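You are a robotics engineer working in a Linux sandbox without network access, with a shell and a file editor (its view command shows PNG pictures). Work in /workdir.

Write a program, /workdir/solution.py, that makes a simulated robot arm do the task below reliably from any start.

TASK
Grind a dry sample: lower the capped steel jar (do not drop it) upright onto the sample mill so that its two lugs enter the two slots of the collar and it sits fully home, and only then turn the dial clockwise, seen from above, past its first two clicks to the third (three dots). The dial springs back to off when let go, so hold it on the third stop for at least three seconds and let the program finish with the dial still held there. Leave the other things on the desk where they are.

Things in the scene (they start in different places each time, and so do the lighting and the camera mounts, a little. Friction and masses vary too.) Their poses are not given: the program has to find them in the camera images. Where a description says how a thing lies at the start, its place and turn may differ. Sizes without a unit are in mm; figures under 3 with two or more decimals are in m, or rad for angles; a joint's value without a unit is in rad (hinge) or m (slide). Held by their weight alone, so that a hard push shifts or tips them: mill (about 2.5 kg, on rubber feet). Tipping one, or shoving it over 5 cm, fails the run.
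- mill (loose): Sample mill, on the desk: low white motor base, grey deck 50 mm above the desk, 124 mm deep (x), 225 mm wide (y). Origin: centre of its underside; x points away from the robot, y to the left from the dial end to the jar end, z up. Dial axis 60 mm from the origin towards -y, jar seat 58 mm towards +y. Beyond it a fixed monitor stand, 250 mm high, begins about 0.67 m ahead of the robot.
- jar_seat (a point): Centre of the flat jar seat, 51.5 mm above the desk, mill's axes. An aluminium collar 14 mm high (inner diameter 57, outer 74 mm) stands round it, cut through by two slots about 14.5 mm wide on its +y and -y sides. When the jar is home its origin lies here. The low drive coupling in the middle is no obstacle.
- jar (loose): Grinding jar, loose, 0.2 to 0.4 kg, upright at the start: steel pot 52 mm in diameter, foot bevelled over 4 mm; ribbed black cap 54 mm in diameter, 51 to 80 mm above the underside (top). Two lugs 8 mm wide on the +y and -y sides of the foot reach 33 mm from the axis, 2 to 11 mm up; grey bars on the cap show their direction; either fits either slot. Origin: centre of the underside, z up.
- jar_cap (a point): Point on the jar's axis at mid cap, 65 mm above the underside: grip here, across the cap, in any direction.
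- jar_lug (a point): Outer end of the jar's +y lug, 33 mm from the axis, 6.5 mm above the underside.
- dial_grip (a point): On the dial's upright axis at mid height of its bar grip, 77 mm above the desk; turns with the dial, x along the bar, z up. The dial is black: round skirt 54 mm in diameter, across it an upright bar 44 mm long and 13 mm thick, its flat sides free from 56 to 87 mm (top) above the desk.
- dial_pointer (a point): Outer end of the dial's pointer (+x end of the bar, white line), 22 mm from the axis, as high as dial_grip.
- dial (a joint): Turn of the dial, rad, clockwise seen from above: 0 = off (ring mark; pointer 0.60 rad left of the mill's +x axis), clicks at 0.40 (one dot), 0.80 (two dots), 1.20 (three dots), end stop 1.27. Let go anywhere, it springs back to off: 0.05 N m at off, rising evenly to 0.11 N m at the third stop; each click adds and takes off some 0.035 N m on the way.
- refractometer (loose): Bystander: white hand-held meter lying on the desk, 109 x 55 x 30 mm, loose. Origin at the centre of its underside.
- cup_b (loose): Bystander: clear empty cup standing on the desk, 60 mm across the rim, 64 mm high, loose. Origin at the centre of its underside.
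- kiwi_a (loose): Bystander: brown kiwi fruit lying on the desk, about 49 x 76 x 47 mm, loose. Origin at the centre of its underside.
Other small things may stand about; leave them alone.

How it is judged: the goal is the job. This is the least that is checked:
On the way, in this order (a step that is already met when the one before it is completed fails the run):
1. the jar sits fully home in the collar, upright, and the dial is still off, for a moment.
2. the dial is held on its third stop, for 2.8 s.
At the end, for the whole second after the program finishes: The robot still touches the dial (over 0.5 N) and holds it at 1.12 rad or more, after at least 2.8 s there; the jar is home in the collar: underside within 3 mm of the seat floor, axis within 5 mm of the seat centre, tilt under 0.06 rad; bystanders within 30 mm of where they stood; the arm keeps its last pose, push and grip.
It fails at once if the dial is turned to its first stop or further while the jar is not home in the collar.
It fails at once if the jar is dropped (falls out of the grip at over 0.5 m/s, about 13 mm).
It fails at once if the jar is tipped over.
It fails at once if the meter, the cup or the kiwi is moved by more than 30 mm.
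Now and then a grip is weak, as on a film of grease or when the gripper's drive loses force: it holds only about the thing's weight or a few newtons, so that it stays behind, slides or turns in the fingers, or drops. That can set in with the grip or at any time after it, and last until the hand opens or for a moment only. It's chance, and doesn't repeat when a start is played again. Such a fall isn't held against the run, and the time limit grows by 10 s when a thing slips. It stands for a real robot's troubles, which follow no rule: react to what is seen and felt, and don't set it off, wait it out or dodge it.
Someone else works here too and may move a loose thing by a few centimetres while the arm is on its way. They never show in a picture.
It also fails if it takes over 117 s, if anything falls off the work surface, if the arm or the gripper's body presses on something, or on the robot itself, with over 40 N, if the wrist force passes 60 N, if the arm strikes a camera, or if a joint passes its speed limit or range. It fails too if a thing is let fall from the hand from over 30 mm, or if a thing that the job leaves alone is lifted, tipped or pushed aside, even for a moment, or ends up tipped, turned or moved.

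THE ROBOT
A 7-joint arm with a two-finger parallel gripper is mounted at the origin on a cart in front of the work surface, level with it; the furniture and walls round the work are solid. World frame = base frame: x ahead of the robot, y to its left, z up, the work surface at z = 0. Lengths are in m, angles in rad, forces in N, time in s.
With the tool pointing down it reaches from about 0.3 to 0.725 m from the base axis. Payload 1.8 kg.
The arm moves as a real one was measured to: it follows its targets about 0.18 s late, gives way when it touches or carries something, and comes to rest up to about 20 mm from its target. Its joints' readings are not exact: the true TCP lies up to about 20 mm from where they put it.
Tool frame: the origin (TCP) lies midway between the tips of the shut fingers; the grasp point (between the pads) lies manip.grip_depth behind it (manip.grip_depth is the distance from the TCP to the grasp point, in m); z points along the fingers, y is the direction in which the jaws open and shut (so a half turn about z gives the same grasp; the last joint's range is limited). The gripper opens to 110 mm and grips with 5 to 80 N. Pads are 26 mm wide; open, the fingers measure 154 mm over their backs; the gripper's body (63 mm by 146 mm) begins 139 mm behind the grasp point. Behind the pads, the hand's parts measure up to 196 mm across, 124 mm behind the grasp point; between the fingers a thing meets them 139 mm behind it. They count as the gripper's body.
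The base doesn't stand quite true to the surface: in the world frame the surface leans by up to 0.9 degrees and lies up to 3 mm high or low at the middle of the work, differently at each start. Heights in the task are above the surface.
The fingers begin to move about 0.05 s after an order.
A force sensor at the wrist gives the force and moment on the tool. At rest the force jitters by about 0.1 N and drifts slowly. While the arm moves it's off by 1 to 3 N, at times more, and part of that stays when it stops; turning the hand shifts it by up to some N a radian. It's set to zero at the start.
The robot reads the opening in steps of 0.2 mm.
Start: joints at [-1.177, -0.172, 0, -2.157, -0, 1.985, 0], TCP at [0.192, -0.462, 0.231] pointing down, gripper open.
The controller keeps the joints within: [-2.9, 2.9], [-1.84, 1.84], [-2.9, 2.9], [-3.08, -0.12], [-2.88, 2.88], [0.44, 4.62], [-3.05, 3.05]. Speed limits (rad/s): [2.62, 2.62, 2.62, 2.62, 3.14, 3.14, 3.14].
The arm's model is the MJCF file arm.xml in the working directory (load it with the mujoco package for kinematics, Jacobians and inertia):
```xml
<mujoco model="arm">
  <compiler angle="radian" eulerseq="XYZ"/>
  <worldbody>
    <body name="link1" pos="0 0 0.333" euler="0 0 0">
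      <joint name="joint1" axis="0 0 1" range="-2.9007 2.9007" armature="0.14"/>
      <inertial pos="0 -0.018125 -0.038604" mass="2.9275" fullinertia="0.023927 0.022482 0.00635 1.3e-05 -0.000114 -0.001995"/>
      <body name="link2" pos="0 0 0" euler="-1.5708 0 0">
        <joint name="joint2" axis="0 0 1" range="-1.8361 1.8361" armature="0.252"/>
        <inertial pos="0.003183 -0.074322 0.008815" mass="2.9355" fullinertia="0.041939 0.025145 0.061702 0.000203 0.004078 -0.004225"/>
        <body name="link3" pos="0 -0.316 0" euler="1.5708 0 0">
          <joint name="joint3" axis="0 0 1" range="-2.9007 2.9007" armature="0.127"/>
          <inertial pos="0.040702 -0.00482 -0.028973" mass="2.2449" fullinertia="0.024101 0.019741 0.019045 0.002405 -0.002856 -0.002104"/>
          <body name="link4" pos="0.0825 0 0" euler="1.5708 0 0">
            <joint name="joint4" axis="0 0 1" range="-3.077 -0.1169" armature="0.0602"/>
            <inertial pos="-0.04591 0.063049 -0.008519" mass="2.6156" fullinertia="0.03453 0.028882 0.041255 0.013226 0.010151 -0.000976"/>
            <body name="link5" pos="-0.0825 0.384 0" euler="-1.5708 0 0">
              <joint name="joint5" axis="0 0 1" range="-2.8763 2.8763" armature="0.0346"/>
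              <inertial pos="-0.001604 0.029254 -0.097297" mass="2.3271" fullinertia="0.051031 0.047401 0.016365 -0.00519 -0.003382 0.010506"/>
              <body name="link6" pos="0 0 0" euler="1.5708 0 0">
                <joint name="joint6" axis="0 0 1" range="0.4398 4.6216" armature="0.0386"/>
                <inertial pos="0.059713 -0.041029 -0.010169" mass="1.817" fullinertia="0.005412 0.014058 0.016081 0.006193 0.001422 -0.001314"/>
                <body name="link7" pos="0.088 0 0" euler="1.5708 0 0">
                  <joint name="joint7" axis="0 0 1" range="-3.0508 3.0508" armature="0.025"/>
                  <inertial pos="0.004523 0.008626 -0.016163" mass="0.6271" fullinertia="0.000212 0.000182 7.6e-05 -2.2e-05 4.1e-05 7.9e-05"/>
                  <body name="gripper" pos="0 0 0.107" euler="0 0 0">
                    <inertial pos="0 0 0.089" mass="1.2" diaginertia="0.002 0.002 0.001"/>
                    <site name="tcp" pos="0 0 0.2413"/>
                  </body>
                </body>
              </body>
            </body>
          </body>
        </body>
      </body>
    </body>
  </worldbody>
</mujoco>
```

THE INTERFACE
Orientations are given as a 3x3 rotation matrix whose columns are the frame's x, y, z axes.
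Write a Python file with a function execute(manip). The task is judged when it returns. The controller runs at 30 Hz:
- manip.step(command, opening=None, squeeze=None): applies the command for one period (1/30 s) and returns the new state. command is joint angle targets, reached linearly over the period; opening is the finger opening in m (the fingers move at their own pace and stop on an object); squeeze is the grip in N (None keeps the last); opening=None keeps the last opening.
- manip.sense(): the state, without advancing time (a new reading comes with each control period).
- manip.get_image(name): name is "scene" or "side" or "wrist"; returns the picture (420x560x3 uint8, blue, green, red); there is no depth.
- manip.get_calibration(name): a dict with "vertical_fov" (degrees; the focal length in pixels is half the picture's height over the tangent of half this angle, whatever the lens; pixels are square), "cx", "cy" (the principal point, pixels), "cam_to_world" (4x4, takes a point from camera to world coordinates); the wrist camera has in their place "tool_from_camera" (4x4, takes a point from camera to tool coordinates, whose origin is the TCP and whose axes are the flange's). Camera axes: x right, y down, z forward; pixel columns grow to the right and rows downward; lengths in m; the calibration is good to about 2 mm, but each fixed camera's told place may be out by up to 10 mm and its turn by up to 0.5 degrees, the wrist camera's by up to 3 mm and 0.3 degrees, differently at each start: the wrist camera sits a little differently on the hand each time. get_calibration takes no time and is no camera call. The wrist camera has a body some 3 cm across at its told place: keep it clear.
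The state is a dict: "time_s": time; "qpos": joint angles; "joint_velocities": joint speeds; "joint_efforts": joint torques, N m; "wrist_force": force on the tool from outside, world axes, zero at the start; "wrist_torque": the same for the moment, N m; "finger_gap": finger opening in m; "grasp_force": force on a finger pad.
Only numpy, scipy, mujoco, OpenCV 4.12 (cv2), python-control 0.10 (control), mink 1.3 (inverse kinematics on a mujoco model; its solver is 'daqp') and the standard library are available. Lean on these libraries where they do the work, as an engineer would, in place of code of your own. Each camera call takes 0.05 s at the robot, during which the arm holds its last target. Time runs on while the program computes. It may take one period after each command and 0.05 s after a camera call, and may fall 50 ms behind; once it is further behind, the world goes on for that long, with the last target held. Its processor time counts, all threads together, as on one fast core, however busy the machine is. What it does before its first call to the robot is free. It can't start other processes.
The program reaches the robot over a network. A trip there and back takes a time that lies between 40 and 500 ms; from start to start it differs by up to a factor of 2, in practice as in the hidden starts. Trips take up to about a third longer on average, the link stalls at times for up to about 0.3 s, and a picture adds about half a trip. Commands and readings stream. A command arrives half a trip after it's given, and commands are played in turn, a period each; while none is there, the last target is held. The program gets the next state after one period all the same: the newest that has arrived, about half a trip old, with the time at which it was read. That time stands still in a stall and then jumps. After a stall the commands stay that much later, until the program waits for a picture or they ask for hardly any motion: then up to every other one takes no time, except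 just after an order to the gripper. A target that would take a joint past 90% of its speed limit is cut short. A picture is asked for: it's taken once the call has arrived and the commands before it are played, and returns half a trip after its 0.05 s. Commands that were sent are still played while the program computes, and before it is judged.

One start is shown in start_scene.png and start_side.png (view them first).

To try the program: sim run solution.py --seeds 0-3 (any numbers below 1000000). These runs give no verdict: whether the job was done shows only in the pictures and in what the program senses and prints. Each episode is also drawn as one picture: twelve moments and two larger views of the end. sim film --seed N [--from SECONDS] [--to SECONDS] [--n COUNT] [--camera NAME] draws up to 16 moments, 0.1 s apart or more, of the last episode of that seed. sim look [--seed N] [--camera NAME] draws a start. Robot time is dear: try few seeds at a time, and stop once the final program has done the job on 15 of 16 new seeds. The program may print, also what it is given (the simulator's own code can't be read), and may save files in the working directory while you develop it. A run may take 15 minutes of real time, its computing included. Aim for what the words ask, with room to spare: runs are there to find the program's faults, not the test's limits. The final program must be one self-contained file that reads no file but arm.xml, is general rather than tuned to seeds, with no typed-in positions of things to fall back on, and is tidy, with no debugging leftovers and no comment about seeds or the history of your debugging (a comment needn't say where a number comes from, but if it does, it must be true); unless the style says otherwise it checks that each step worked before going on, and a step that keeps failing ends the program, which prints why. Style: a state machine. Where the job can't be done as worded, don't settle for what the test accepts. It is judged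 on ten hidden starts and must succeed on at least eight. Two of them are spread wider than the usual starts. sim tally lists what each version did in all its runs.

```bash
cd /workdir; ls -la; sim --help; nproc
```

View /workdir/start_scene.png

View /workdir/start_side.png

```text
total 696
drwxr-xr-x  3 agent agent   4096 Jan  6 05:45 .
drwxr-xr-x 23 root  root    4096 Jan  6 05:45 ..
-rw-r--r--  1 agent agent   2518 Jan  1  1970 arm.xml
drwxr-xr-x  2 agent agent   4096 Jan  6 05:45 pics
-rw-r--r--  1 agent agent 399861 Jan  1  1970 start_scene.png
-rw-r--r--  1 agent agent 292148 Jan  1  1970 start_side.png
usage: sim [-h] {run,look,film,tally} ...

positional arguments:
  {run,look,film,tally}

options:
  -h, --help            show this help message and exit
4
```

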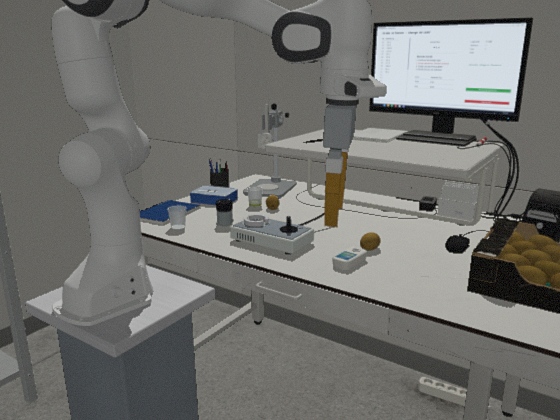

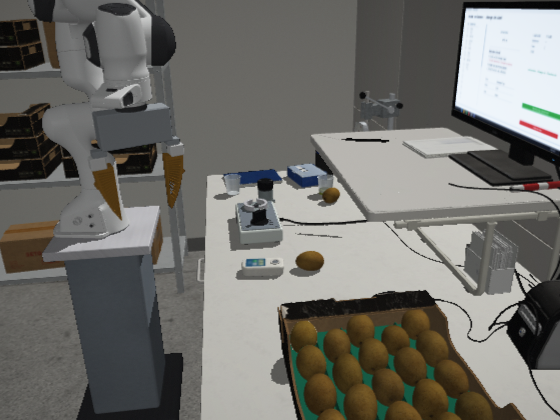

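```bash
cd /workdir; for c in run look film tally; do sim $c --help; done; ls pics; sim look --seed 1; sim look --seed 1 --camera wrist; python -c "import sys;print(sys.version)"; python -c "import matplotlib"
```

```text
usage: sim run [-h] [--seeds SEEDS] [--film] program

positional arguments:
  program

options:
  -h, --help     show this help message and exit
  --seeds SEEDS
  --film
usage: sim look [-h] [--seed SEED] [--camera CAMERA]

options:
  -h, --help       show this help message and exit
  --seed SEED
  --camera CAMERA
usage: sim film [-h] [--seed SEED] [--from START] [--to STOP] [--n N]
                [--camera CAMERA]

options:
  -h, --help       show this help message and exit
  --seed SEED
  --from START
  --to STOP
  --n N
  --camera CAMERA
usage: sim tally [-h] [program]

positional arguments:
  program

options:
  -h, --help  show this help message and exit
picture: /workdir/pics/look_1.png
picture: /workdir/pics/look_2.png
3.13.15 (main, Aug  5 2026, 12:25:43) [GCC 15.3.0]
```

View /workdir/pics/look_1.png

View /workdir/pics/look_2.png

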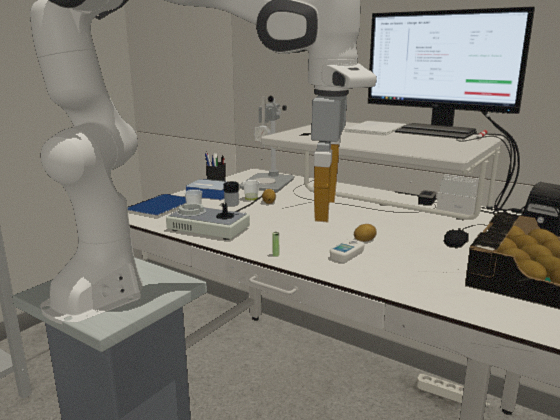

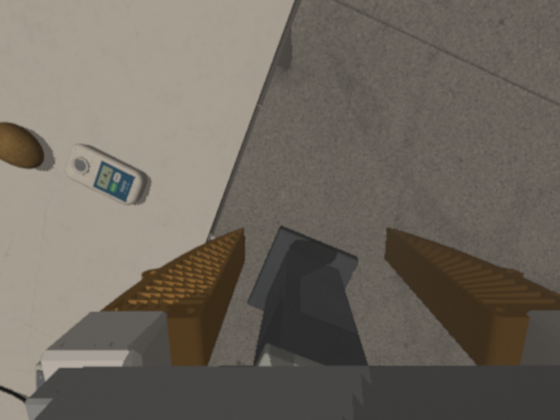

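```bash
cd /workdir; for s in 2 3 4 5 6 7 8 9 10 11 12 13; do sim look --seed $s --camera side; done; ls pics
cat > probe0.py <<'E'
import numpy as np
def execute(manip):
    np.set_printoptions(precision=4,suppress=True)
    for c in ["scene","side","wrist"]: print(c,manip.get_calibration(c))
    print(manip.grip_depth, manip.sense(), dir(manip))
E
sim run probe0.py --seeds 0
python - <<'E'
import cv2,numpy as np
ims=[cv2.resize(cv2.imread(f'pics/look_{i}.png')[140:310,180:400],None,fx=2,fy=2,interpolation=cv2.INTER_CUBIC) for i in range(3,15)]
cv2.imwrite('m.png',np.vstack([np.hstack(ims[i*4:i*4+4]) for i in range(3)]))
E
```

View /workdir/m.png

```text
picture: /workdir/pics/look_3.png
picture: /workdir/pics/look_4.png
picture: /workdir/pics/look_5.png
picture: /workdir/pics/look_6.png
picture: /workdir/pics/look_7.png
picture: /workdir/pics/look_8.png
picture: /workdir/pics/look_9.png
picture: /workdir/pics/look_10.png
picture: /workdir/pics/look_11.png
picture: /workdir/pics/look_12.png
picture: /workdir/pics/look_13.png
picture: /workdir/pics/look_14.png
look_1.png
look_10.png
look_11.png
look_12.png
look_13.png
look_14.png
look_2.png
look_3.png
look_4.png
look_5.png
look_6.png
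look_7.png
look_8.png
look_9.png
seed 0: ran (1.3 s)
  peaks (forces smoothed over 0.04 s; joint_speed as a share of its limit): {'wrist_N': 0.05, 'joint_speed': 0.0}
  printed:
    scene {'vertical_fov': 45.71108935222545, 'cx': 281.37460969499335, 'cy': 208.3645082463265, 'cam_to_world': array([[ 0.5595, -0.2745,  0.782 , -0.6472],
           [-0.8278, -0.1382,  0.5438, -0.9437],
           [-0.0412, -0.9516, -0.3045,  0.5263],
           [ 0.    ,  0.    ,  0.    ,  1.    ]])}
    side {'vertical_fov': 45.46333886751308, 'cx': 277.78398284712637, 'cy': 201.33416752902312, 'cam_to_world': array([[ 0.9914, -0.0699,  0.1109,  0.3425],
           [-0.1285, -0.3498,  0.928 , -1.5072],
           [-0.0261, -0.9342, -0.3558,  0.6071],
           [ 0.    ,  0.    ,  0.    ,  1.    ]])}
    wrist {'vertical_fov': 70.8137685340105, 'cx': 285.81463724899584, 'cy': 212.06332582596102, 'tool_from_camera': array([[ 0.0008, -0.9745, -0.2243,  0.074 ],
           [ 1.    ,  0.0008,  0.0001, -0.0245],
           [ 0.    , -0.2243,  0.9745, -0.2218],
           [ 0.    ,  0.    ,  0.    ,  1.    ]])}
    0.0189 {'time_s': 0.0, 'qpos': array([-1.177 , -0.1642,  0.    , -2.1562,  0.    ,  1.9854,  0.    ]), 'joint_velocities': array([-0.0021, -0.0004, -0.0018,  0.0006,  0.0011,  0.0033,  0.0006]), 'joint_efforts': array([ -0.0812, -28.1282,  -0.266 ,  25.7068,   0.767 ,   2.7606,
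            -0.0882]), 'wrist_force': array([0., 0., 0.]), 'wrist_torque': array([-0.0024, -0.0016, -0.0037]), 'grasp_force': 0.0, 'finger_gap': 0.110442} ['IKError', '__class__', '__delattr__', '__dict__', '__dir__', '__doc__', '__eq__', '__format__', '__ge__', '__getattribute__', '__getstate__', '__gt__', '__hash__', '__init__', '__init_subclass__', '__le__', '__lt__', '__module__', '__ne__', '__new__', '__reduce__', '__reduce_ex__', '__repr__', '__setattr__', '__sizeof__', '__str__', '__subclasshook__', '__weakref__', 'get_calibration', 'get_image', 'grip_depth', 'sense', 'step']
1 run
```

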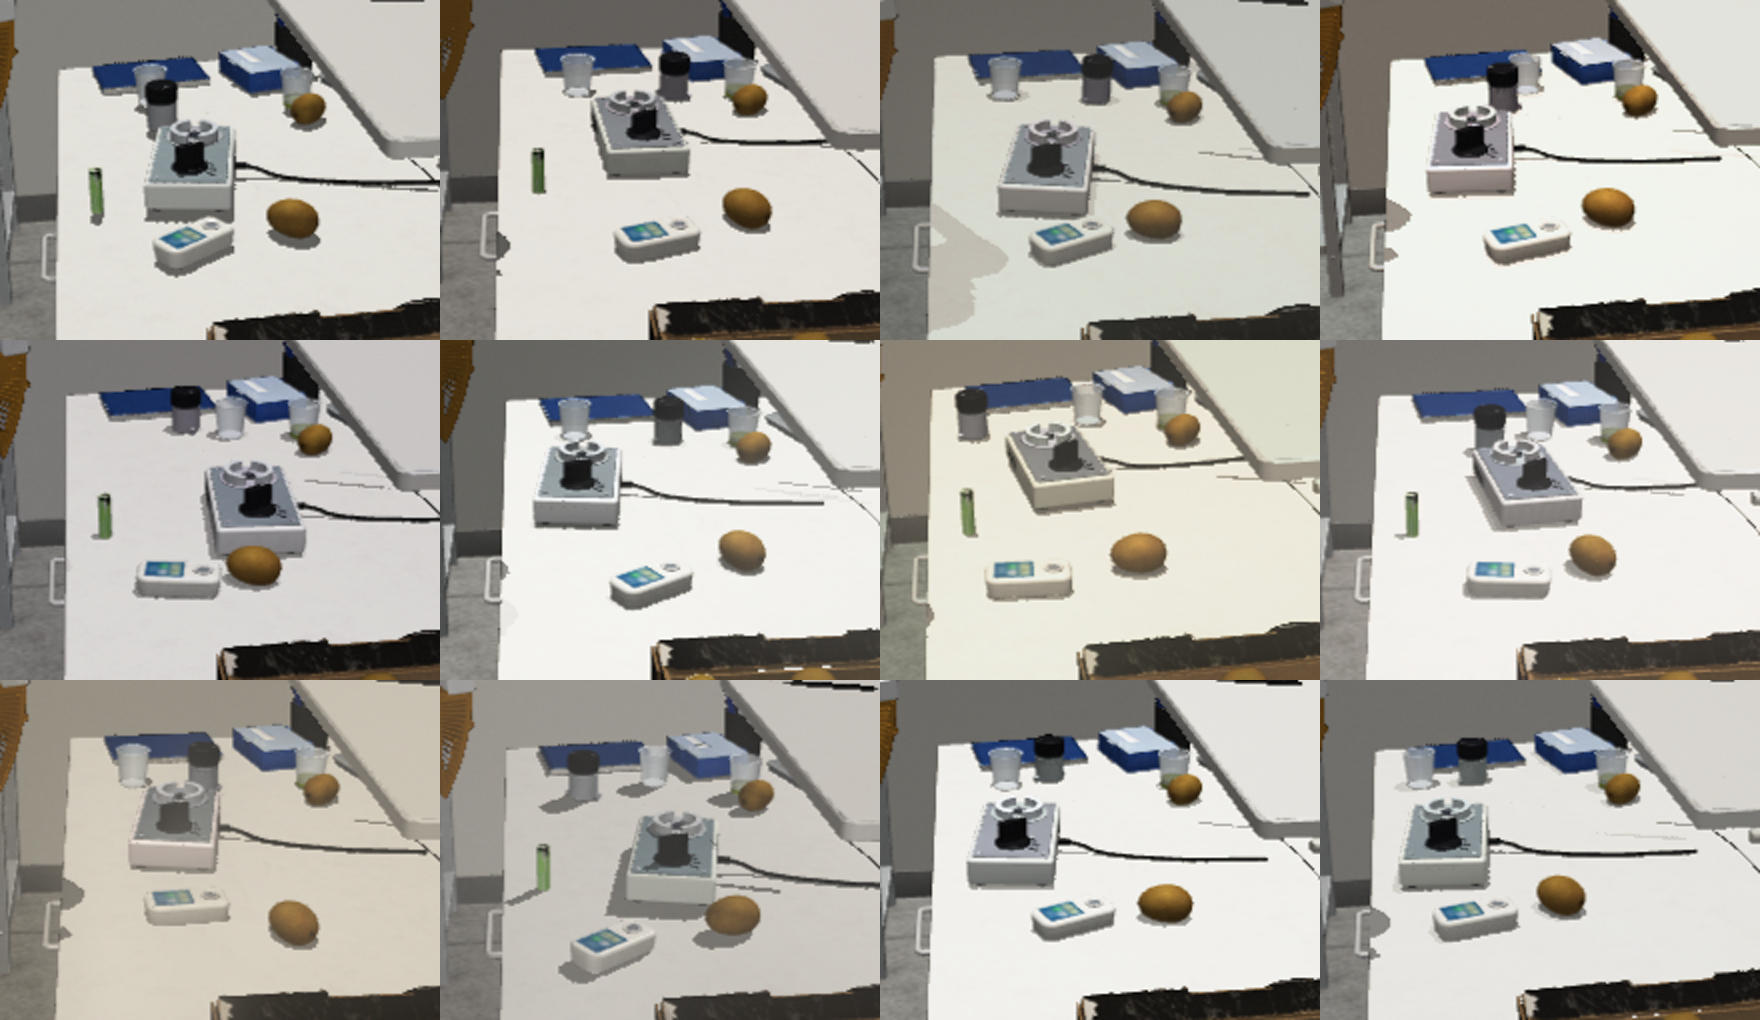

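```bash
cd /workdir; mkdir -p data
cat > probe1.py <<'E'
import numpy as np, mujoco, cv2, pickle, time
from scipy.spatial.transform import Rotation as Rot
M=mujoco.MjModel.from_xml_path('arm.xml'); D=mujoco.MjData(M)
def fk(q):
    D.qpos[:]=q; mujoco.mj_kinematics(M,D); mujoco.mj_comPos(M,D)
    return D.site_xpos[0].copy(), D.site_xmat[0].reshape(3,3).copy()
def down(y):
    c,s=np.cos(y),np.sin(y); return np.array([[c,s,0],[s,-c,0],[0,0,-1.]])
def ik(p,R,q):
    q=q.copy()
    for i in range(20):
        p0,R0=fk(q); e=np.r_[p-p0,Rot.from_matrix(R@R0.T).as_rotvec()]
        J=np.zeros((6,7)); mujoco.mj_jacSite(M,D,J[:3],J[3:],0); J[:,2]=0
        q+=np.linalg.lstsq(J,e,rcond=None)[0]
        if np.abs(e).max()<1e-6: break
    return q
def execute(manip):
    np.set_printoptions(precision=4,suppress=True,linewidth=200)
    s=manip.sense(); q=s['qpos'].copy(); p,R=fk(q); cur=np.r_[p,np.arctan2(R[1,0],R[0,0])]
    print(cur,R)
    log=[];shots=[]
    cal={c:manip.get_calibration(c) for c in ['scene','side','wrist']}
    for tgt,T in [((.40,-.1,.28,0),2.5),((.42,.12,.28,0),1.2),((.45,.28,.2,0),1.2),((.45,.28,.13,0),1),((.45,.1,.13,0),1.2),((.45,0,.13,0),1),((.45,0.05,.15,.8),1.2),((.45,0.05,.15,-.8),2),((.40,0.05,.15,0),1.2)]:
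        tgt=np.array(tgt); n=int(T*30)
        for i in range(n+35):
            u=min(1,(i+1)/n); u=u**3*(10-15*u+6*u*u); x=cur+(tgt-cur)*u
            q=ik(x[:3],down(x[3]),q); s=manip.step(q); log.append((q,s))
        cur=tgt
        ims={c:manip.get_image(c) for c in cal}; s=manip.step(q)
        p,R=fk(s['qpos']); print(s['time_s'],tgt,(p-tgt[:3])*1000,Rot.from_matrix(R@down(tgt[3]).T).as_rotvec(),s['qpos']-q,s['wrist_force'])
        shots.append((ims,s))
    pickle.dump((cal,shots,log),open('data/p1_%d.pkl'%int(cal['wrist']['cx']*1000),'wb'))
    print(cal['wrist'])
E
time sim run probe1.py --seeds 0-2; ls data
```

```text
seed 0: ran (45.05 s)
  peaks (forces smoothed over 0.04 s; joint_speed as a share of its limit): {'wrist_N': 1.82, 'joint_speed': 0.47}
  printed:
    [ 0.1917 -0.4614  0.2276 -1.177 ] [[ 0.3837 -0.9235 -0.0025]
     [-0.9234 -0.3837  0.0061]
     [-0.0066 -0.     -1.    ]]
    5.7 [ 0.4  -0.1   0.28  0.  ] [ 2.1902 -1.2111 -7.9057] [-0.0054 -0.0107 -0.0141] [-0.0065 -0.0031  0.006  -0.0254  0.      0.034   0.013 ] [-1.0439 -0.2115 -0.1143]
    10.3333 [0.42 0.12 0.28 0.  ] [-0.8194 -0.8368 -7.5501] [-0.0018  0.0002  0.0194] [-0.0051 -0.0005  0.0044 -0.0196  0.      0.0184 -0.0205] [-0.7956 -0.1867 -0.1302]
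    14.9917 [0.45 0.28 0.2  0.  ] [-3.4524 -3.5263 -7.0405] [-0.0076  0.0121  0.0201] [-0.0063  0.0054  0.0042 -0.0091  0.      0.0003 -0.0223] [-0.8512 -0.2198  0.0391]
    19.4083 [0.45 0.28 0.13 0.  ] [-1.552  -2.2771 -4.6979] [-0.0108  0.0181  0.0201] [-0.0063  0.0174  0.0042  0.0136  0.     -0.0172 -0.0223] [-1.026  -0.2496  0.0311]
    24.0917 [0.45 0.1  0.13 0.  ] [ 0.4154 -1.0839 -5.3431] [-0.0049  0.0258 -0.0143] [ 0.003   0.0322 -0.006   0.0259  0.     -0.0199  0.0114] [-0.8978 -0.0188  0.1249]
    28.5333 [0.45 0.   0.13 0.  ] [ 0.5406 -0.6057 -5.8487] [ 0.0009  0.0278 -0.0138] [ 0.0038  0.036  -0.0058  0.0278  0.     -0.0196  0.012 ] [-0.8644 -0.1456  0.2429]
    33.1583 [0.45 0.05 0.15 0.8 ] [  4.1706  -1.1147 -10.681 ] [ 0.0007 -0.0044 -0.0151] [-0.0027  0.0232 -0.0008 -0.0073  0.      0.0349  0.0116] [-0.8241 -0.9125  0.003 ]
    38.6167 [ 0.45  0.05  0.15 -0.8 ] [  4.1678  -1.1091 -10.6812] [ 0.0006 -0.0044  0.0201] [-0.0027  0.0232 -0.0008 -0.0073  0.      0.0349 -0.0236] [-0.5077 -0.0021  0.2263]
    43.2917 [0.4  0.05 0.15 0.  ] [ 8.0242 -1.1778 -6.3003] [ 0.0003 -0.0003 -0.016 ] [-0.0047  0.0344 -0.0008  0.013   0.      0.0218  0.0106] [-0.9447 -0.0337  0.1108]
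    {'vertical_fov': 70.8137685340105, 'cx': 285.81463724899584, 'cy': 212.06332582596102, 'tool_from_camera': array([[ 0.0008, -0.9745, -0.2243,  0.074 ],
           [ 1.    ,  0.0008,  0.0001, -0.0245],
           [ 0.    , -0.2243,  0.9745, -0.2218],
           [ 0.    ,  0.    ,  0.    ,  1.    ]])}
seed 1: ran (43.99 s)
  peaks (forces smoothed over 0.04 s; joint_speed as a share of its limit): {'wrist_N': 1.86, 'joint_speed': 0.46}
  printed:
    [ 0.1917 -0.4614  0.2276 -1.177 ] [[ 0.3837 -0.9235 -0.0025]
     [-0.9234 -0.3837  0.0061]
     [-0.0066 -0.     -1.    ]]
    5.625 [ 0.4  -0.1   0.28  0.  ] [ 2.1981 -1.2216 -7.9124] [-0.0053 -0.0107 -0.0141] [-0.0064 -0.0031  0.0058 -0.0254  0.      0.034   0.013 ] [ 0.1644  0.789  -0.0082]
    10.175 [0.42 0.12 0.28 0.  ] [-0.813  -0.8177 -7.5631] [-0.0018  0.0003  0.0195] [-0.0051 -0.0004  0.0043 -0.0195  0.      0.0184 -0.0206] [0.2283 0.6989 0.1953]
    14.6833 [0.45 0.28 0.2  0.  ] [-3.4062 -3.8126 -6.9786] [-0.0076  0.0121  0.0201] [-0.0069  0.0051  0.0042 -0.0092  0.      0.0001 -0.0228] [0.2311 0.6756 0.1391]
    19.025 [0.45 0.28 0.13 0.  ] [-1.4128 -2.5119 -4.9182] [-0.0108  0.0182  0.0199] [-0.0069  0.0178  0.0042  0.0135  0.     -0.0169 -0.0226] [0.1412 0.6655 0.2404]
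    23.55 [0.45 0.1  0.13 0.  ] [ 0.4145 -1.083  -5.3284] [-0.0049  0.0258 -0.0142] [ 0.003   0.0322 -0.006   0.0259  0.     -0.0199  0.0113] [0.433  0.6426 0.1804]
    27.85 [0.45 0.   0.13 0.  ] [ 0.5401 -0.6197 -5.8405] [ 0.0009  0.0278 -0.0138] [ 0.0038  0.036  -0.0057  0.0278  0.     -0.0196  0.012 ] [0.3975 0.9605 0.0664]
    32.4 [0.45 0.05 0.15 0.8 ] [  4.1701  -1.1663 -10.6866] [ 0.0007 -0.0043 -0.0151] [-0.0029  0.0232 -0.0007 -0.0073  0.      0.0349  0.0115] [-0.0088  0.8096  0.0357]
    37.75 [ 0.45  0.05  0.15 -0.8 ] [  4.1706  -1.1645 -10.6854] [ 0.0006 -0.0044  0.0201] [-0.0029  0.0232 -0.0007 -0.0073  0.      0.0349 -0.0237] [0.2491 0.0649 0.1368]
    42.2583 [0.4  0.05 0.15 0.  ] [ 7.9655 -1.1769 -6.2093] [ 0.0003 -0.0004 -0.016 ] [-0.0047  0.034  -0.0007  0.0128  0.      0.0217  0.0106] [0.3724 0.7186 0.2521]
    {'vertical_fov': 70.8137685340105, 'cx': 285.81463724899584, 'cy': 212.06332582596102, 'tool_from_camera': array([[ 0.0008, -0.9745, -0.2243,  0.074 ],
           [ 1.    ,  0.0008,  0.0001, -0.0245],
           [ 0.    , -0.2243,  0.9745, -0.2218],
           [ 0.    ,  0.    ,  0.    ,  1.    ]])}
seed 2: ran (41.11 s)
  peaks (forces smoothed over 0.04 s; joint_speed as a share of its limit): {'wrist_N': 1.94, 'joint_speed': 0.47}; upsets: ['jar was moved 19 mm at 18.7 s']
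  printed:
    [ 0.1917 -0.4614  0.2276 -1.177 ] [[ 0.3837 -0.9235 -0.0025]
     [-0.9234 -0.3837  0.0061]
     [-0.0066 -0.     -1.    ]]
    5.3417 [ 0.4  -0.1   0.28  0.  ] [ 2.1833 -1.2223 -7.9021] [-0.0053 -0.0107 -0.0142] [-0.0064 -0.0031  0.0058 -0.0254  0.      0.034   0.013 ] [0.0086 0.014  0.1502]
    9.55 [0.42 0.12 0.28 0.  ] [-0.8374 -0.8026 -7.543 ] [-0.0017  0.0003  0.0195] [-0.005  -0.0005  0.0043 -0.0196  0.      0.0183 -0.0206] [-0.2873  0.3191  0.1108]
    13.7833 [0.45 0.28 0.2  0.  ] [-3.4502 -3.8843 -6.9268] [-0.0076  0.0122  0.02  ] [-0.0069  0.0049  0.0042 -0.0094  0.     -0.0001 -0.0228] [ 0.0367  0.0299 -0.0488]
    17.7917 [0.45 0.28 0.13 0.  ] [-1.4082 -2.5514 -4.896 ] [-0.0108  0.0182  0.0199] [-0.0069  0.0177  0.0042  0.0135  0.     -0.0169 -0.0226] [0.0069 0.2038 0.2294]
    22.0083 [0.45 0.1  0.13 0.  ] [-0.0569  2.3632 -5.7184] [-0.005   0.0262 -0.0122] [ 0.0114  0.034  -0.007   0.0269  0.     -0.0195  0.0167] [-0.0072  0.1321  0.0387]
    26.0 [0.45 0.   0.13 0.  ] [ 0.5366 -0.6356 -5.8576] [ 0.001   0.0278 -0.0138] [ 0.0045  0.036  -0.0066  0.0278  0.     -0.0196  0.0118] [-0.106   0.0431  0.1858]
    30.2 [0.45 0.05 0.15 0.8 ] [  4.1662  -1.1117 -10.6871] [ 0.0007 -0.0043 -0.0151] [-0.0027  0.0232 -0.0008 -0.0073  0.      0.0349  0.0116] [-0.0619  0.1859  0.1341]
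    35.2333 [ 0.45  0.05  0.15 -0.8 ] [  4.1658  -1.11   -10.6896] [ 0.0006 -0.0044  0.0201] [-0.0027  0.0232 -0.0008 -0.0073  0.      0.0349 -0.0236] [-0.0764 -0.0543 -0.0696]
    39.4417 [0.4  0.05 0.15 0.  ] [ 8.0007 -1.1798 -6.2656] [ 0.0003 -0.0004 -0.016 ] [-0.0047  0.0343 -0.0008  0.0129  0.      0.0217  0.0106] [0.1329 0.1405 0.0336]
    {'vertical_fov': 70.8137685340105, 'cx': 285.81463724899584, 'cy': 212.06332582596102, 'tool_from_camera': array([[ 0.0008, -0.9745, -0.2243,  0.074 ],
           [ 1.    ,  0.0008,  0.0001, -0.0245],
           [ 0.    , -0.2243,  0.9745, -0.2218],
           [ 0.    ,  0.    ,  0.    ,  1.    ]])}
seed 0 drawn, picture: /workdir/pics/film_4_0.png
seed 1 drawn, picture: /workdir/pics/film_4_1.png
seed 2 drawn, picture: /workdir/pics/film_4_2.png
3 run
p1_285814.pkl

real	1m9.529s
user	0m0.047s
sys	0m0.008s
```

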